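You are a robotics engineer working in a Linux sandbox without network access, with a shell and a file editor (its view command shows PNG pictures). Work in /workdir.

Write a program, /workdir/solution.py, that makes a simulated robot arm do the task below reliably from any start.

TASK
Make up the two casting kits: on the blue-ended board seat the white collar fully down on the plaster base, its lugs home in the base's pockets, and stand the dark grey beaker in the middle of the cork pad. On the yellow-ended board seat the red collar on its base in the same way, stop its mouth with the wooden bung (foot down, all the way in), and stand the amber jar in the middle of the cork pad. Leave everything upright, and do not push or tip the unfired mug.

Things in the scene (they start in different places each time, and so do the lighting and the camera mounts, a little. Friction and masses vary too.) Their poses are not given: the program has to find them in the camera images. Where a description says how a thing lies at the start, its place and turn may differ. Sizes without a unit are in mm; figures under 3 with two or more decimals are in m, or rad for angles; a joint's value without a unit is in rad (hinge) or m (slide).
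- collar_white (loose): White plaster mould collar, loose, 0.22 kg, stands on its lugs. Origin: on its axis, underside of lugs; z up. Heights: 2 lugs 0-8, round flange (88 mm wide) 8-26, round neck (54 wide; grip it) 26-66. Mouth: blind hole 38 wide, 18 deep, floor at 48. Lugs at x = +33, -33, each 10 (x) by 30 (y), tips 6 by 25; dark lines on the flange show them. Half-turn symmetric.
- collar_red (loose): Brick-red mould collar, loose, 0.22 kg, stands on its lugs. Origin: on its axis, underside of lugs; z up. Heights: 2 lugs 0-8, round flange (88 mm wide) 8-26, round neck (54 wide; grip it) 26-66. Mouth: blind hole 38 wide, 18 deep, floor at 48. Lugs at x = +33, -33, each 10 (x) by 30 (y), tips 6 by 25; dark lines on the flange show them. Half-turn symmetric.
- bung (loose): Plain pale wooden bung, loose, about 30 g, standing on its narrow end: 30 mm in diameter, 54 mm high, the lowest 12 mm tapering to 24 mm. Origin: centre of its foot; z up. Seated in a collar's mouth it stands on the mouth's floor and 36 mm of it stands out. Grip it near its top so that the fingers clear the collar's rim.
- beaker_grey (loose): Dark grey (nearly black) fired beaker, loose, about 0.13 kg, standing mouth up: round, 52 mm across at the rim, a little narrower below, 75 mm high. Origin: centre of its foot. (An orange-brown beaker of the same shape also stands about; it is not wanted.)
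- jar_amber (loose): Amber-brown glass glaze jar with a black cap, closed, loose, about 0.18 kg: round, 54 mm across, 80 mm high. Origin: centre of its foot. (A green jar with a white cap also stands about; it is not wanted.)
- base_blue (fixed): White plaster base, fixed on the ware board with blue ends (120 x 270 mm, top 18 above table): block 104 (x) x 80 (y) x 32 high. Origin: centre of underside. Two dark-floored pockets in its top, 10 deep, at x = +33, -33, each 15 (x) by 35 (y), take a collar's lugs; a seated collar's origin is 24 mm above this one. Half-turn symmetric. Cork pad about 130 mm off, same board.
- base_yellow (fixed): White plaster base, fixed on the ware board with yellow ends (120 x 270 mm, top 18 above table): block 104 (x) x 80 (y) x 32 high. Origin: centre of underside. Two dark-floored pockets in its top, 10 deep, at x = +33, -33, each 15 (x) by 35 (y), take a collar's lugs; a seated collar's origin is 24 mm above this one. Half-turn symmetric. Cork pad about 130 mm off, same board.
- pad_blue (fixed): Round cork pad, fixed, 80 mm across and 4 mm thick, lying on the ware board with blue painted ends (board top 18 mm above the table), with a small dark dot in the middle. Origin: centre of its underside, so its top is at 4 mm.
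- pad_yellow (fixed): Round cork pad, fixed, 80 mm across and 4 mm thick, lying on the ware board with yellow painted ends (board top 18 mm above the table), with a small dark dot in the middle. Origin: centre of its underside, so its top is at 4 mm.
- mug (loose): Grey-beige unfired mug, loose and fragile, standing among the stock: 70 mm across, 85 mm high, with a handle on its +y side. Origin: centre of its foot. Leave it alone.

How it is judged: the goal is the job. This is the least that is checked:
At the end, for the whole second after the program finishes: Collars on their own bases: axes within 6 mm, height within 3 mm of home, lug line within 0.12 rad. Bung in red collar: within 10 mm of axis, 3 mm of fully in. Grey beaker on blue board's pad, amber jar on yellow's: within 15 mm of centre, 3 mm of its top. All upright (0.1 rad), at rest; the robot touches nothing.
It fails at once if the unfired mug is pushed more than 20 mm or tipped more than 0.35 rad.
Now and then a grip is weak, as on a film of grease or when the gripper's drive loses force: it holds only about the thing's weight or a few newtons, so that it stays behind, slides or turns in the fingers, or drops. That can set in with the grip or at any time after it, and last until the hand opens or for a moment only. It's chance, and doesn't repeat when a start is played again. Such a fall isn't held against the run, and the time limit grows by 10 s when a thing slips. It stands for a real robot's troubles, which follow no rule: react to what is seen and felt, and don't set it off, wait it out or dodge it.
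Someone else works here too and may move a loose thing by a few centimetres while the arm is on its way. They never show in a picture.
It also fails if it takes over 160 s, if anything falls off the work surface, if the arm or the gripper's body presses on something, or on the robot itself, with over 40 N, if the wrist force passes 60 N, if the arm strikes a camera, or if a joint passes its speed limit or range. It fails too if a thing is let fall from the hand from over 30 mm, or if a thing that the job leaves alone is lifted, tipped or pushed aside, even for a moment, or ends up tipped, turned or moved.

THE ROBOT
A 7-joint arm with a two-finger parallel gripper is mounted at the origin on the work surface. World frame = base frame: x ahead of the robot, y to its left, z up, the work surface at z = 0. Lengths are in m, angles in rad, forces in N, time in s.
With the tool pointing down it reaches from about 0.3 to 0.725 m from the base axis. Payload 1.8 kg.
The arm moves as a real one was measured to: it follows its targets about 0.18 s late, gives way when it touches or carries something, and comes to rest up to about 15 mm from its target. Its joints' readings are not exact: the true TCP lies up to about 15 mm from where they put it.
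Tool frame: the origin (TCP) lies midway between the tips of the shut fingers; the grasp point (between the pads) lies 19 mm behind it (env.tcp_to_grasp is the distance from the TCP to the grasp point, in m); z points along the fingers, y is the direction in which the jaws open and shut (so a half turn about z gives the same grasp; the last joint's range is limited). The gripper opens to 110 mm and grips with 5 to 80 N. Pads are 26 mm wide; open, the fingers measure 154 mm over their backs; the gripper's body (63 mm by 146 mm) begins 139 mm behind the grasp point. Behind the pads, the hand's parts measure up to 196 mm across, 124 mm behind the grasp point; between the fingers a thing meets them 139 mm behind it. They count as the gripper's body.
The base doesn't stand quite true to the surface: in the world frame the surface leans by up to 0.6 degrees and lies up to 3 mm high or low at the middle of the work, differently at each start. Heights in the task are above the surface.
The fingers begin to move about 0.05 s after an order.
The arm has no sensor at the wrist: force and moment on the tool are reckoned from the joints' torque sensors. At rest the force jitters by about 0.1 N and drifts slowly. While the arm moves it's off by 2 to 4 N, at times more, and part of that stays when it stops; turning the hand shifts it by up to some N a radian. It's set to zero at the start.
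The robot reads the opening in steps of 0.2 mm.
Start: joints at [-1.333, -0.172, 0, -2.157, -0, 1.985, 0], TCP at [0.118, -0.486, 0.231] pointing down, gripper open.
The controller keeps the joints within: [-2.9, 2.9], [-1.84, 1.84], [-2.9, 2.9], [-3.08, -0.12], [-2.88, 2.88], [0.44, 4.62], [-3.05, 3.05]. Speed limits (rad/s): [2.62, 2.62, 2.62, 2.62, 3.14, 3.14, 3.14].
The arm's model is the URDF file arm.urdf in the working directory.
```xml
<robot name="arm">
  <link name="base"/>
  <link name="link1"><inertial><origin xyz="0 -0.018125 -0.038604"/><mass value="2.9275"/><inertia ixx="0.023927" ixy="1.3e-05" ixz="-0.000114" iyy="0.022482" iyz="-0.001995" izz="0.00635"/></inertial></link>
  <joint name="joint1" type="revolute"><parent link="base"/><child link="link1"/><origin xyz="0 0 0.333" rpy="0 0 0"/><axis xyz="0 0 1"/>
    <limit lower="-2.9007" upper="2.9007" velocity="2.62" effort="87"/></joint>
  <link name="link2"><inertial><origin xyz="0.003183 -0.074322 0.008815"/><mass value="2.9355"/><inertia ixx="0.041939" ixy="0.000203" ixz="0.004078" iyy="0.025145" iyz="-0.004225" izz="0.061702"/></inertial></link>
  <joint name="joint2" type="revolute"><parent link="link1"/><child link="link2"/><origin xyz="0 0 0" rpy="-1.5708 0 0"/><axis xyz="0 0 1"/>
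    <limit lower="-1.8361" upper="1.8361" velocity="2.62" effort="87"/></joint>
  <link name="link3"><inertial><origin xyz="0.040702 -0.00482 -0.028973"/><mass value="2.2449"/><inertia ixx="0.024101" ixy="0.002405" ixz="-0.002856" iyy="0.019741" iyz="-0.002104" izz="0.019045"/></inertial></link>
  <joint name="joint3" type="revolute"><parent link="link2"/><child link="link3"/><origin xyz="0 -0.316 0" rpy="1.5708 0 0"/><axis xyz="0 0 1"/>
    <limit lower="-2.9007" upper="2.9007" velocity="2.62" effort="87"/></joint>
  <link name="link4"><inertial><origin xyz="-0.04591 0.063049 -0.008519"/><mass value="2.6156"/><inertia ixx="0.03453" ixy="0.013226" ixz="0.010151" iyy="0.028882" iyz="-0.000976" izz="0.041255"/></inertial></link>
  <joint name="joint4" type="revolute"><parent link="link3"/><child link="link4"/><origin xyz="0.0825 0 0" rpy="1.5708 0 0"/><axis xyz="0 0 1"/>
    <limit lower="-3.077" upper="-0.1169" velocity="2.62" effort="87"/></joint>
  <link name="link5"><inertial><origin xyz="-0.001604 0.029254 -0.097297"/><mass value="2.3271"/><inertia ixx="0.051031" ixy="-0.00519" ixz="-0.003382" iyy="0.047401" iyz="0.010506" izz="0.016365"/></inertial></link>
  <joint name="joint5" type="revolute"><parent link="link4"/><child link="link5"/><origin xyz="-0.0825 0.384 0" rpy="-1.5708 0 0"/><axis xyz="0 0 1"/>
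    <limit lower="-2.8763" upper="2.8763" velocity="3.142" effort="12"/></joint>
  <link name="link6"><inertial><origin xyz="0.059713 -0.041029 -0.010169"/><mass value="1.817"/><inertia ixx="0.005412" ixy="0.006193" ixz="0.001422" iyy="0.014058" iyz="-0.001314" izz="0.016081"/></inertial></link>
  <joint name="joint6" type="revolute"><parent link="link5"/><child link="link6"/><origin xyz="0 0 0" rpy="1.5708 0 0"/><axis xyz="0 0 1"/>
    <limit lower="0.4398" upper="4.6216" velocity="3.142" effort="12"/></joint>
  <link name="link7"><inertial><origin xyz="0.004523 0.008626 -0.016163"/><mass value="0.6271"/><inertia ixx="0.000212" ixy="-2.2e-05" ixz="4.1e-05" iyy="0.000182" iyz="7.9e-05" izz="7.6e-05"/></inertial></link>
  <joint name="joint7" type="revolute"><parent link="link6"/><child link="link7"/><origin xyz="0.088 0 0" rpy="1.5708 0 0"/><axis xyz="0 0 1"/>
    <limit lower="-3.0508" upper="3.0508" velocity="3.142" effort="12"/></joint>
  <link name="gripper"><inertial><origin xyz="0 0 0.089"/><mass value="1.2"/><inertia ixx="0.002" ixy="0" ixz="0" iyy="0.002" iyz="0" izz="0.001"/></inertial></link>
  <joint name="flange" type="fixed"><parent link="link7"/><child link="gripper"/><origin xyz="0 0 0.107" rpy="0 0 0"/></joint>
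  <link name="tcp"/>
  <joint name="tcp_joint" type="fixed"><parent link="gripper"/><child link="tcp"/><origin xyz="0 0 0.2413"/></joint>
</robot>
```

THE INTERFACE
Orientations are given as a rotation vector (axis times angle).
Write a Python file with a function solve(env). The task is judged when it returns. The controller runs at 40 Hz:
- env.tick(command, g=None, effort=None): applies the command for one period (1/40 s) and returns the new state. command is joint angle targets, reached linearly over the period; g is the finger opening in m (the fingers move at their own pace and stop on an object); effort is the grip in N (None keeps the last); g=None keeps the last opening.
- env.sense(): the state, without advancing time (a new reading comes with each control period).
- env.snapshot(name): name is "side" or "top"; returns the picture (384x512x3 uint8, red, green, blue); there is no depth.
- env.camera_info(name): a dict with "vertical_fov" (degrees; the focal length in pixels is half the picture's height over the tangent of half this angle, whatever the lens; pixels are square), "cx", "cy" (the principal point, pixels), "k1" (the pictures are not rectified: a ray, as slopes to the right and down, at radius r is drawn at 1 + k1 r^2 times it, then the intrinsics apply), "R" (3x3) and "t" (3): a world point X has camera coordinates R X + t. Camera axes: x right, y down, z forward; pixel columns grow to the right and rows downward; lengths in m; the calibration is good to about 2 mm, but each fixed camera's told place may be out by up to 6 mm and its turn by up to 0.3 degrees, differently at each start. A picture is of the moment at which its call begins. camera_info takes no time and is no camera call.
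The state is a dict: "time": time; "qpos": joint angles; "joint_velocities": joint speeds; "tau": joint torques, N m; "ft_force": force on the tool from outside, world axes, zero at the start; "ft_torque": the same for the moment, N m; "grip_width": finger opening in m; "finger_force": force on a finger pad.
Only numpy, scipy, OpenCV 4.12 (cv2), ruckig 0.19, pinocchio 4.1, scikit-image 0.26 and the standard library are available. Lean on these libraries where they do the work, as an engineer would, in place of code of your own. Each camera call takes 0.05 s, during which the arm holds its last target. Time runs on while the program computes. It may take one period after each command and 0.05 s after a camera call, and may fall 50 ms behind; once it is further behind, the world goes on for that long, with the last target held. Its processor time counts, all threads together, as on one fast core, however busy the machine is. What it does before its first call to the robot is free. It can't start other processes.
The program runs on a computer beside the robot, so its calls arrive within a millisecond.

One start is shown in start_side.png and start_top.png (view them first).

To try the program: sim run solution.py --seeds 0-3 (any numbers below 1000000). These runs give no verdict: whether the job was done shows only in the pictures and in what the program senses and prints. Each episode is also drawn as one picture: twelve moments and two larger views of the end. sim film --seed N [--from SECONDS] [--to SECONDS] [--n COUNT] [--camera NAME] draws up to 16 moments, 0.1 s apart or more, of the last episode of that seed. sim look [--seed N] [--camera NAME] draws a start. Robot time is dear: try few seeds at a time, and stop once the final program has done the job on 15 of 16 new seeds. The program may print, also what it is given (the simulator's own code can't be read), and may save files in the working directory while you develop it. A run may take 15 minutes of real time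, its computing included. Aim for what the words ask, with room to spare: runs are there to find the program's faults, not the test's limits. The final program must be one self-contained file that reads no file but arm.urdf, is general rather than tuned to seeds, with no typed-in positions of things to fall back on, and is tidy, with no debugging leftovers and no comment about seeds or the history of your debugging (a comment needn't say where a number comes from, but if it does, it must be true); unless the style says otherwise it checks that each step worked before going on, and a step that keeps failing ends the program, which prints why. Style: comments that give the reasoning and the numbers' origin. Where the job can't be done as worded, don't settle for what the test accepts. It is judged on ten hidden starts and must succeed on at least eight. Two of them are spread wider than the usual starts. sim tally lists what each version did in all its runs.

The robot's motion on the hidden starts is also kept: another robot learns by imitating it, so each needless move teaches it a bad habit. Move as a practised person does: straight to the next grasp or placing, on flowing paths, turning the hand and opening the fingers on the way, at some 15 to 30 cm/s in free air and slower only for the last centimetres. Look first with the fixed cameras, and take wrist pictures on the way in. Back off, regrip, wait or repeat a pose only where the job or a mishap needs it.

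View /workdir/start_side.png

View /workdir/start_top.png

```bash
cd /workdir; ls -la; sim --help; nproc; python3 -V; cat arm.urdf | head -5
```

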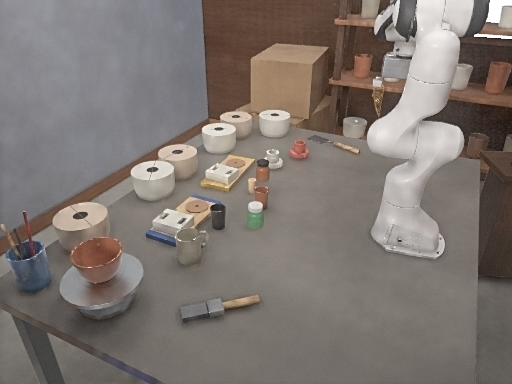

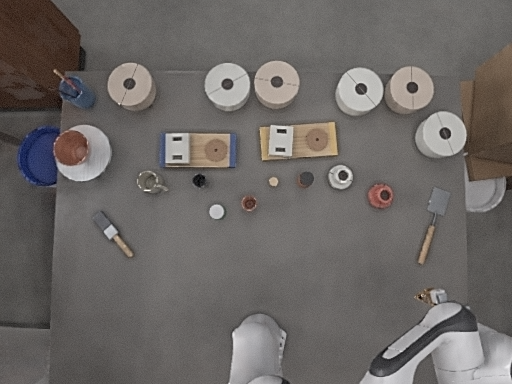

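```text
total 552
drwxr-xr-x  3 agent agent   4096 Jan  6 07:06 .
drwxr-xr-x 23 root  root    4096 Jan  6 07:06 ..
-rw-r--r--  1 agent agent   3548 Jan  1  1970 arm.urdf
drwxr-xr-x  2 agent agent   4096 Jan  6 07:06 pics
-rw-r--r--  1 agent agent 255848 Jan  1  1970 start_side.png
-rw-r--r--  1 agent agent 289451 Jan  1  1970 start_top.png
usage: sim [-h] {run,look,film,tally} ...

positional arguments:
  {run,look,film,tally}

options:
  -h, --help            show this help message and exit
4
Python 3.13.15
<robot name="arm">
  <link name="base"/>
  <link name="link1"><inertial><origin xyz="0 -0.018125 -0.038604"/><mass value="2.9275"/><inertia ixx="0.023927" ixy="1.3e-05" ixz="-0.000114" iyy="0.022482" iyz="-0.001995" izz="0.00635"/></inertial></link>
  <joint name="joint1" type="revolute"><parent link="base"/><child link="link1"/><origin xyz="0 0 0.333" rpy="0 0 0"/><axis xyz="0 0 1"/>
    <limit lower="-2.9007" upper="2.9007" velocity="2.62" effort="87"/></joint>
```

```bash
cd /workdir; for c in run look film tally; do sim $c --help; done; ls pics; sim tally; python3 -c "import matplotlib; print(matplotlib.__version__)"; pip list 2>/dev/null
```

```text
usage: sim run [-h] [--seeds SEEDS] [--film] program

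positional arguments:
  program

options:
  -h, --help     show this help message and exit
  --seeds SEEDS
  --film
usage: sim look [-h] [--seed SEED] [--camera CAMERA]

options:
  -h, --help       show this help message and exit
  --seed SEED
  --camera CAMERA
usage: sim film [-h] [--seed SEED] [--from START] [--to STOP] [--n N]
                [--camera CAMERA]

options:
  -h, --help       show this help message and exit
  --seed SEED
  --from START
  --to STOP
  --n N
  --camera CAMERA
usage: sim tally [-h] [program]

positional arguments:
  program

options:
  -h, --help  show this help message and exit
no runs yet
Traceback (most recent call last):
  File "<string>", line 1, in <module>
    import matplotlib; print(matplotlib.__version__)
    ^^^^^^^^^^^^^^^^^
ModuleNotFoundError: No module named 'matplotlib'
```

```bash
cd /workdir; mkdir -p data; cat > cap.py <<'E'
import numpy as np, pickle, time, os
def solve(env):
    d={}
    for n in ('top','side'):
        d[n]=[env.snapshot(n) for _ in range(3)]
        d[n+'_info']=env.camera_info(n)
    d['s']=env.sense()
    print(d['top_info'],d['side_info'],d['s'],env.tcp_to_grasp,[a for a in dir(env) if a[0]!='_'])
    pickle.dump(d,open('data/cap_%d.pkl'%time.time_ns(),'wb'))
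E
time sim run cap.py --seeds 0-3; ls data pics
```

```text
seed 0: ran (1.6 s)
  peaks (forces smoothed over 0.04 s; joint_speed as a share of its limit): {'wrist_N': 0.09, 'joint_speed': 0.0}
  printed:
    {'vertical_fov': 54.95240245232263, 'cx': 258.58849783869596, 'cy': 191.3636332139611, 'k1': -0.06709481481925611, 'R': array([[-0.00734774, -0.99996562, -0.00384251],
           [-0.99585457,  0.00766581, -0.09063611],
           [ 0.09066245,  0.00316061, -0.99587666]]), 't': array([-0.00623604,  0.49547992,  1.26087565])} {'vertical_fov': 50.63216926806935, 'cx': 257.434252175972, 'cy': 188.42295247622488, 'k1': 0.0017505323591767816, 'R': array([[-0.90227541, -0.43092232,  0.0143188 ],
           [-0.2206904 ,  0.43304741, -0.87393689],
           [ 0.3703982 , -0.79169179, -0.48582845]]), 't': array([0.44115952, 0.14901511, 1.29676439])} {'time': 0.3, 'qpos': array([-1.33299324e+00, -1.73095226e-01, -7.29776013e-07, -2.15597092e+00,
           -1.40837549e-06,  1.98501864e+00, -4.46188386e-06]), 'joint_velocities': array([-9.82543599e-04,  1.64299729e-03, -8.13384736e-04, -2.09037065e-03,
           -4.69842563e-04, -4.31788524e-05,  1.17983059e-03]), 'tau': array([  0.0456625 , -26.45899289,  -0.15662667,  24.73130875,
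             0.75331812,   2.48505798,   0.10468403]), 'ft_force': array([-0.10399254, -0.33302502,  0.02591537]), 'ft_torque': array([-0.06664756,  0.00942667, -0.03552649]), 'finger_force': 0.0, 'grip_width': 0.11052600000000001} 0.0189 ['IKError', 'camera_info', 'sense', 'snapshot', 'tcp_to_grasp', 'tick']
seed 1: ran (1.6 s)
  peaks (forces smoothed over 0.04 s; joint_speed as a share of its limit): {'wrist_N': 0.11, 'joint_speed': 0.0}
  printed:
    {'vertical_fov': 54.95240245232263, 'cx': 258.58849783869596, 'cy': 191.3636332139611, 'k1': -0.06709481481925611, 'R': array([[-2.01276973e-02, -9.99794515e-01, -2.40916472e-03],
           [-9.95629232e-01,  2.02635293e-02, -9.11691947e-02],
           [ 9.11992789e-02,  5.63608867e-04, -9.95832503e-01]]), 't': array([0.01518737, 0.4908757 , 1.2803932 ])} {'vertical_fov': 50.63216926806935, 'cx': 257.434252175972, 'cy': 188.42295247622488, 'k1': 0.0017505323591767816, 'R': array([[-0.9121317 , -0.40973576, -0.01150534],
           [-0.19128016,  0.45030732, -0.87214404],
           [ 0.36252954, -0.79330948, -0.4891139 ]]), 't': array([0.44882219, 0.12954088, 1.31798674])} {'time': 0.3, 'qpos': array([-1.33300403e+00, -1.73112710e-01,  1.35820218e-05, -2.15594807e+00,
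            7.70294848e-06,  1.98502235e+00,  4.13905852e-06]), 'joint_velocities': array([-0.00111292, -0.00060026, -0.00144845, -0.00075913,  0.00010042,
            0.001398  , -0.0016507 ]), 'tau': array([  0.27195008, -26.61946254,   0.10673059,  24.89574973,
             0.74778341,   2.58251788,   0.12163582]), 'ft_force': array([-0.1705339 ,  0.09452694,  0.02536541]), 'ft_torque': array([ 0.00356828, -0.00408504, -0.0037994 ]), 'finger_force': 0.0, 'grip_width': 0.11052600000000001} 0.0189 ['IKError', 'camera_info', 'sense', 'snapshot', 'tcp_to_grasp', 'tick']
seed 2: ran (1.6 s)
  peaks (forces smoothed over 0.04 s; joint_speed as a share of its limit): {'wrist_N': 0.13, 'joint_speed': 0.0}
  printed:
    {'vertical_fov': 54.95240245232263, 'cx': 258.58849783869596, 'cy': 191.3636332139611, 'k1': -0.06709481481925611, 'R': array([[ 0.01454161, -0.99975142,  0.01690088],
           [-0.99512677, -0.01611883, -0.09727737],
           [ 0.09752561, -0.01540395, -0.9951138 ]]), 't': array([-0.01619773,  0.49757348,  1.28118965])} {'vertical_fov': 50.63216926806935, 'cx': 257.434252175972, 'cy': 188.42295247622488, 'k1': 0.0017505323591767816, 'R': array([[-0.90261608, -0.43044418, -0.00141744],
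           [-0.2118787 ,  0.44715874, -0.8689974 ],
           [ 0.3746887 , -0.7840707 , -0.49481463]]), 't': array([0.45470709, 0.1498329 , 1.32702916])} {'time': 0.3, 'qpos': array([-1.33300264e+00, -1.73085962e-01, -2.87059618e-06, -2.15596996e+00,
           -6.92951351e-06,  1.98502324e+00, -7.27302812e-06]), 'joint_velocities': array([-2.44018837e-03, -1.18866687e-03,  4.16136203e-04, -2.67391114e-03,
            2.86807139e-04, -9.18387489e-05, -4.14401986e-04]), 'tau': array([ -0.04540971, -26.61977891,  -0.26022701,  24.94031509,
             0.73446703,   2.58317017,   0.14363778]), 'ft_force': array([-0.03377731, -0.36923172, -0.14466165]), 'ft_torque': array([ 0.01112034, -0.01833081,  0.02507896]), 'finger_force': 0.0, 'grip_width': 0.11052600000000001} 0.0189 ['IKError', 'camera_info', 'sense', 'snapshot', 'tcp_to_grasp', 'tick']
seed 3: ran (1.6 s)
  peaks (forces smoothed over 0.04 s; joint_speed as a share of its limit): {'wrist_N': 0.08, 'joint_speed': 0.0}
  printed:
    {'vertical_fov': 54.95240245232263, 'cx': 258.58849783869596, 'cy': 191.3636332139611, 'k1': -0.06709481481925611, 'R': array([[ 0.02346821, -0.99967536, -0.00992025],
           [-0.99668714, -0.02262283, -0.07812136],
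           [ 0.07787157,  0.01172076, -0.9968945 ]]), 't': array([0.0045064 , 0.47468722, 1.28867483])} {'vertical_fov': 50.63216926806935, 'cx': 257.434252175972, 'cy': 188.42295247622488, 'k1': 0.0017505323591767816, 'R': array([[-9.06487272e-01, -4.22233135e-01, -7.43315065e-05],
           [-1.93692175e-01,  4.15991830e-01, -8.88501063e-01],
           [ 3.75185511e-01, -8.05400507e-01, -4.58874554e-01]]), 't': array([0.42737916, 0.15323924, 1.31785261])} {'time': 0.3, 'qpos': array([-1.33299462e+00, -1.73109816e-01,  1.96138918e-05, -2.15596171e+00,
           -4.45725763e-06,  1.98503010e+00,  4.43330004e-06]), 'joint_velocities': array([ 3.59439916e-05, -1.70661783e-03,  6.34749953e-05, -1.55164005e-03,
            2.77594552e-03,  2.91060911e-04,  1.03368179e-03]), 'tau': array([ -0.06561045, -26.5728602 ,  -0.31969423,  24.84114934,
             0.76576646,   2.580269  ,   0.1121869 ]), 'ft_force': array([-0.42962941,  0.14553457,  0.06145011]), 'ft_torque': array([-0.00328683,  0.03846814, -0.02203248]), 'finger_force': 0.0, 'grip_width': 0.11052600000000001} 0.0189 ['IKError', 'camera_info', 'sense', 'snapshot', 'tcp_to_grasp', 'tick']
4 run
data:
cap_1799219246999078530.pkl
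cap_1799219247007324775.pkl
cap_1799219247235199028.pkl
cap_1799219247455818693.pkl

pics:

real	0m5.356s
user	0m0.026s
sys	0m0.005s
```

```bash
cd /workdir; cat > v1.py <<'E'
import pickle,glob,cv2,numpy as np
fs=sorted(glob.glob('data/cap_*'))
T=[];S=[]
for f in fs:
    d=pickle.load(open(f,'rb'))
    t=np.array(d['top'],float); print((t[0]-t[1]).std(), [-d[n+'_info']['R'].T@d[n+'_info']['t'] for n in('top','side')])
    T.append(cv2.resize(d['top'][0][100:260,110:430],None,fx=3,fy=3,interpolation=cv2.INTER_CUBIC))
    S.append(cv2.resize(d['side'][0][120:280,100:360],None,fx=3,fy=3,interpolation=cv2.INTER_CUBIC))
cv2.imwrite('a.png',np.vstack([np.hstack([a,b]) for a,b in zip(T,S)])[...,::-1])
E
python3 v1.py; sim look --seed 5; ls pics
```

View /workdir/a.png

```text
4.331455632661541 [array([3.72657754e-01, 1.39460801e-04, 1.32180076e+00]), array([-0.0773442 ,  1.17810653,  0.74091403])]
4.315940181769219 [array([0.37226495, 0.00451573, 1.3198465 ]), array([-0.04364559,  1.17113666,  0.7627878 ])]
4.240505161603545 [array([ 0.37906605, -0.01401922,  1.30056104]), array([-0.0493856 ,  1.1522126 ,  0.75391796])]
4.62614359391536 [array([0.37043543, 0.01156197, 1.3236059 ]), array([-0.05505049,  1.16921162,  0.78748236])]
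picture: /workdir/pics/look_1.png
look_1.png
```

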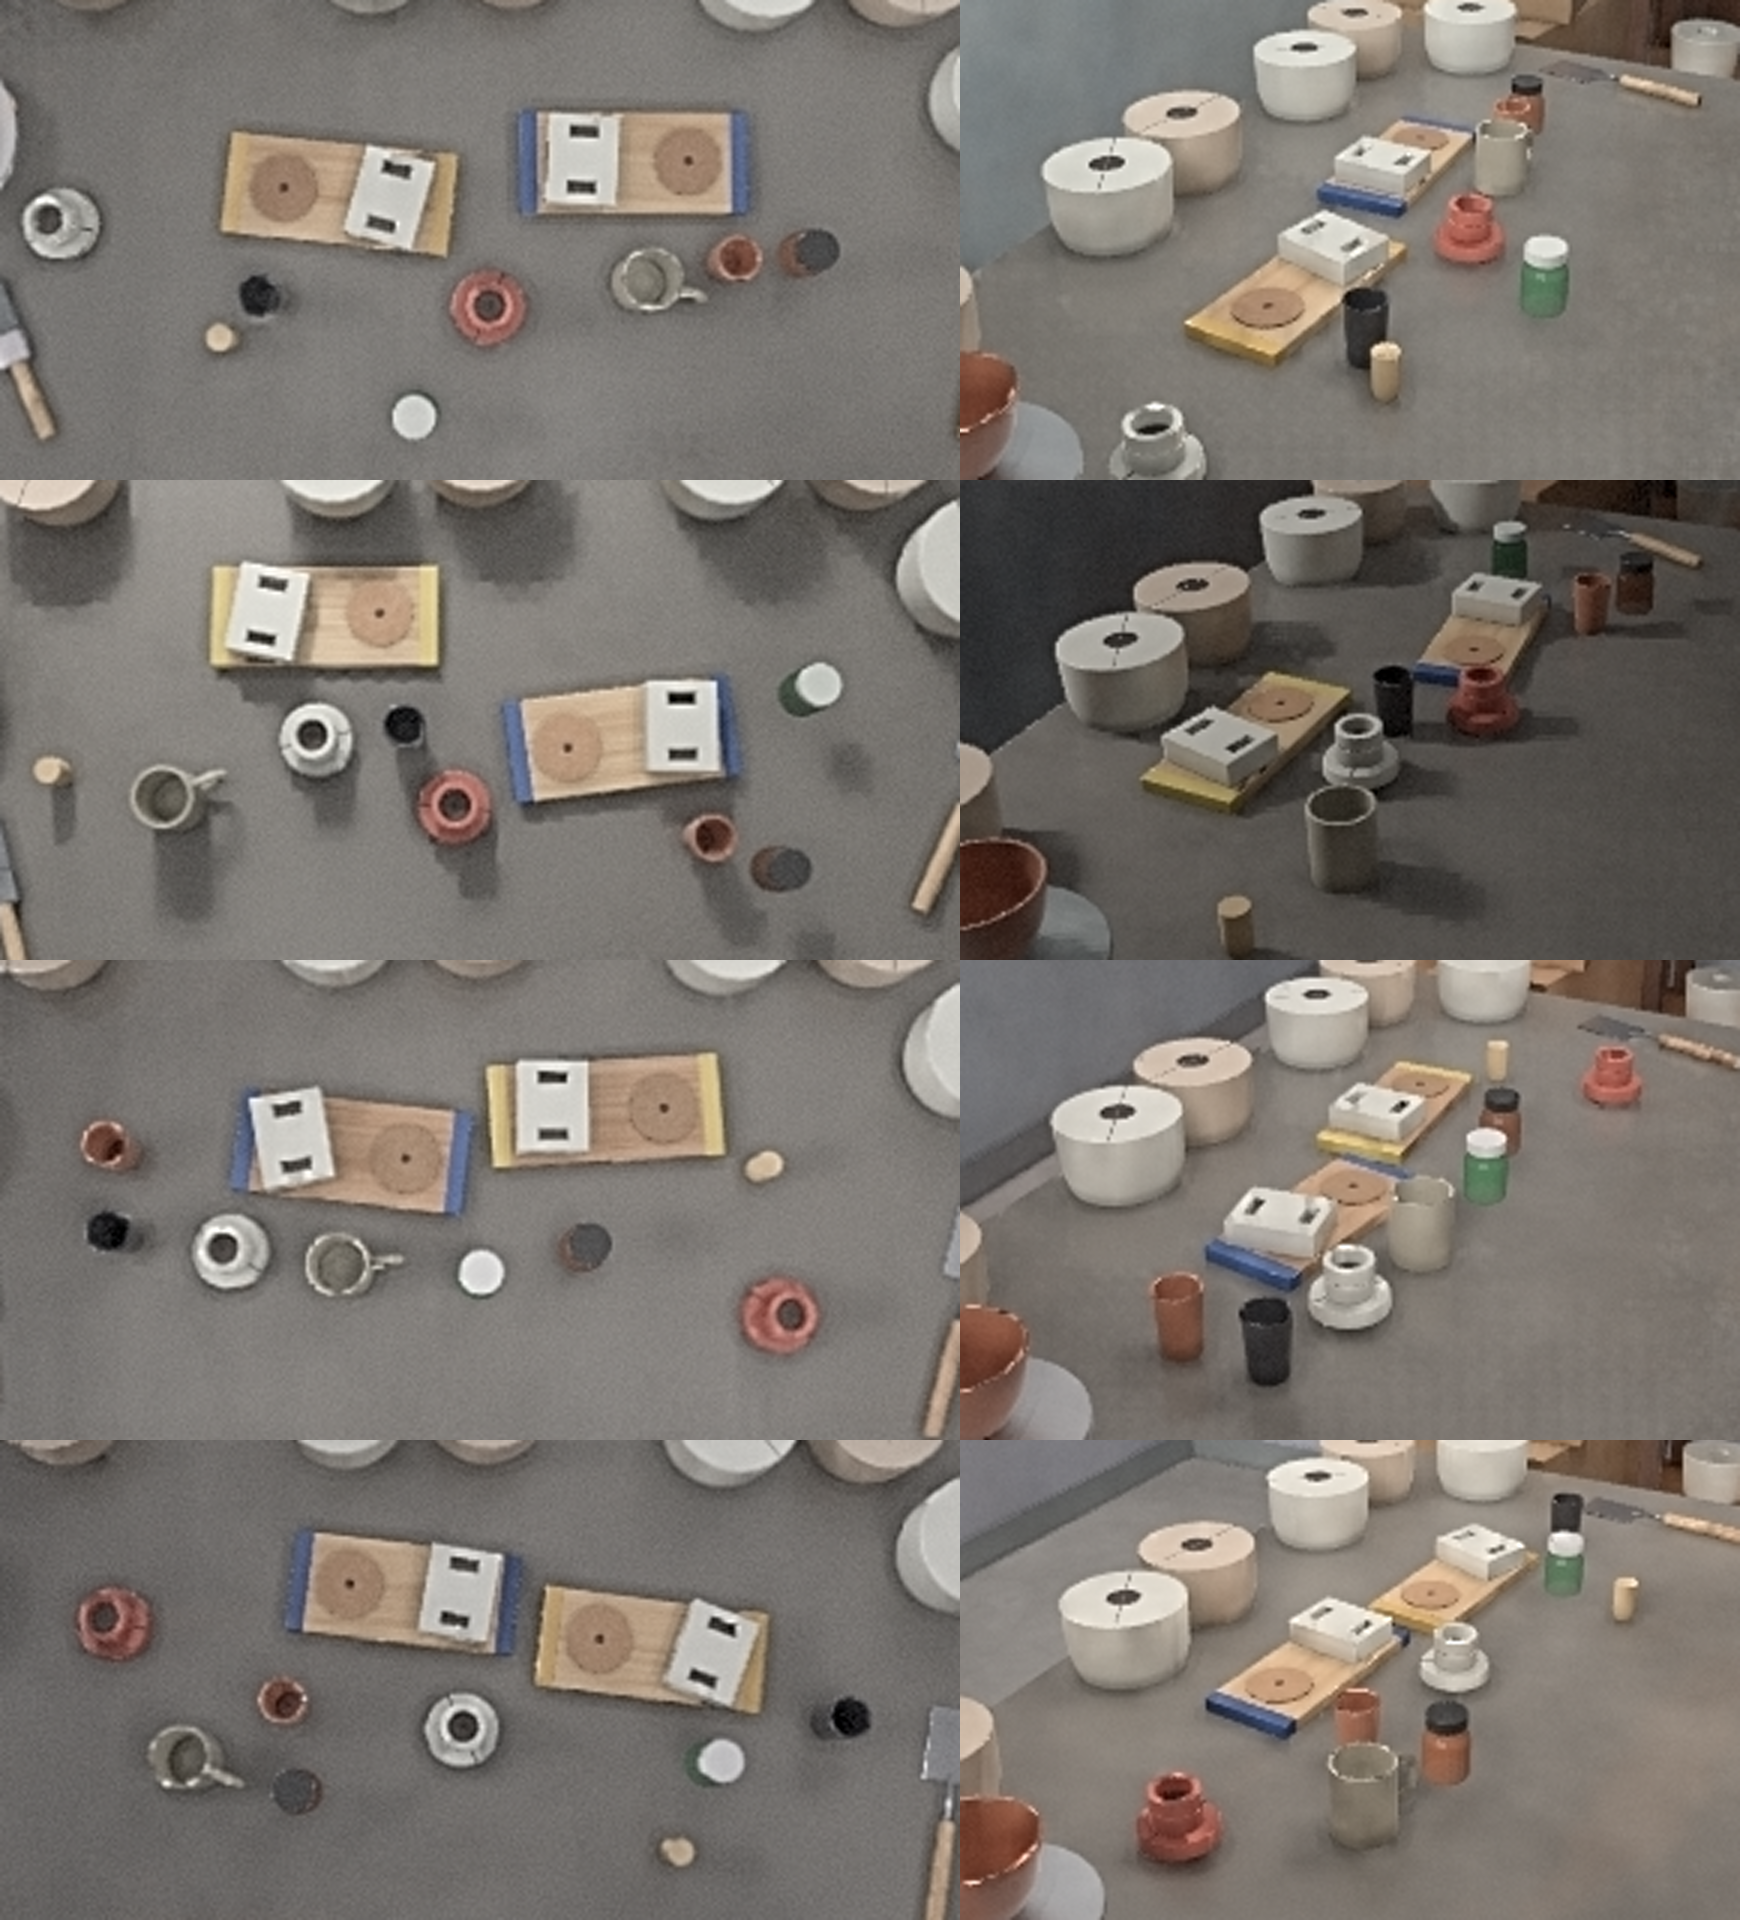

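```bash
cd /workdir; cat > v2.py <<'E'
import pickle,glob,cv2,numpy as np
fs=sorted(glob.glob('data/cap_*'))
P=[[(60,222),(488,305)],[(317,260),(455,328)],[(230,290),(780,355)],[(460,290),(114,182)]]
rows=[]
for f,pp in zip(fs,P):
    d=pickle.load(open(f,'rb'))
    t=np.array(d['top'],float).mean(0).astype(np.uint8)
    r=[]
    for u,v in pp:
        u=u//3+110;v=v//3+100
        for im in (d['top'][0],t):
            r.append(cv2.resize(im[v-18:v+18,u-18:u+18],None,fx=11,fy=11,interpolation=cv2.INTER_CUBIC))
    rows.append(np.hstack(r))
cv2.imwrite('a.png',np.vstack(rows)[...,::-1])
E
python3 v2.py
```

View /workdir/a.png

View /workdir/pics/look_1.png

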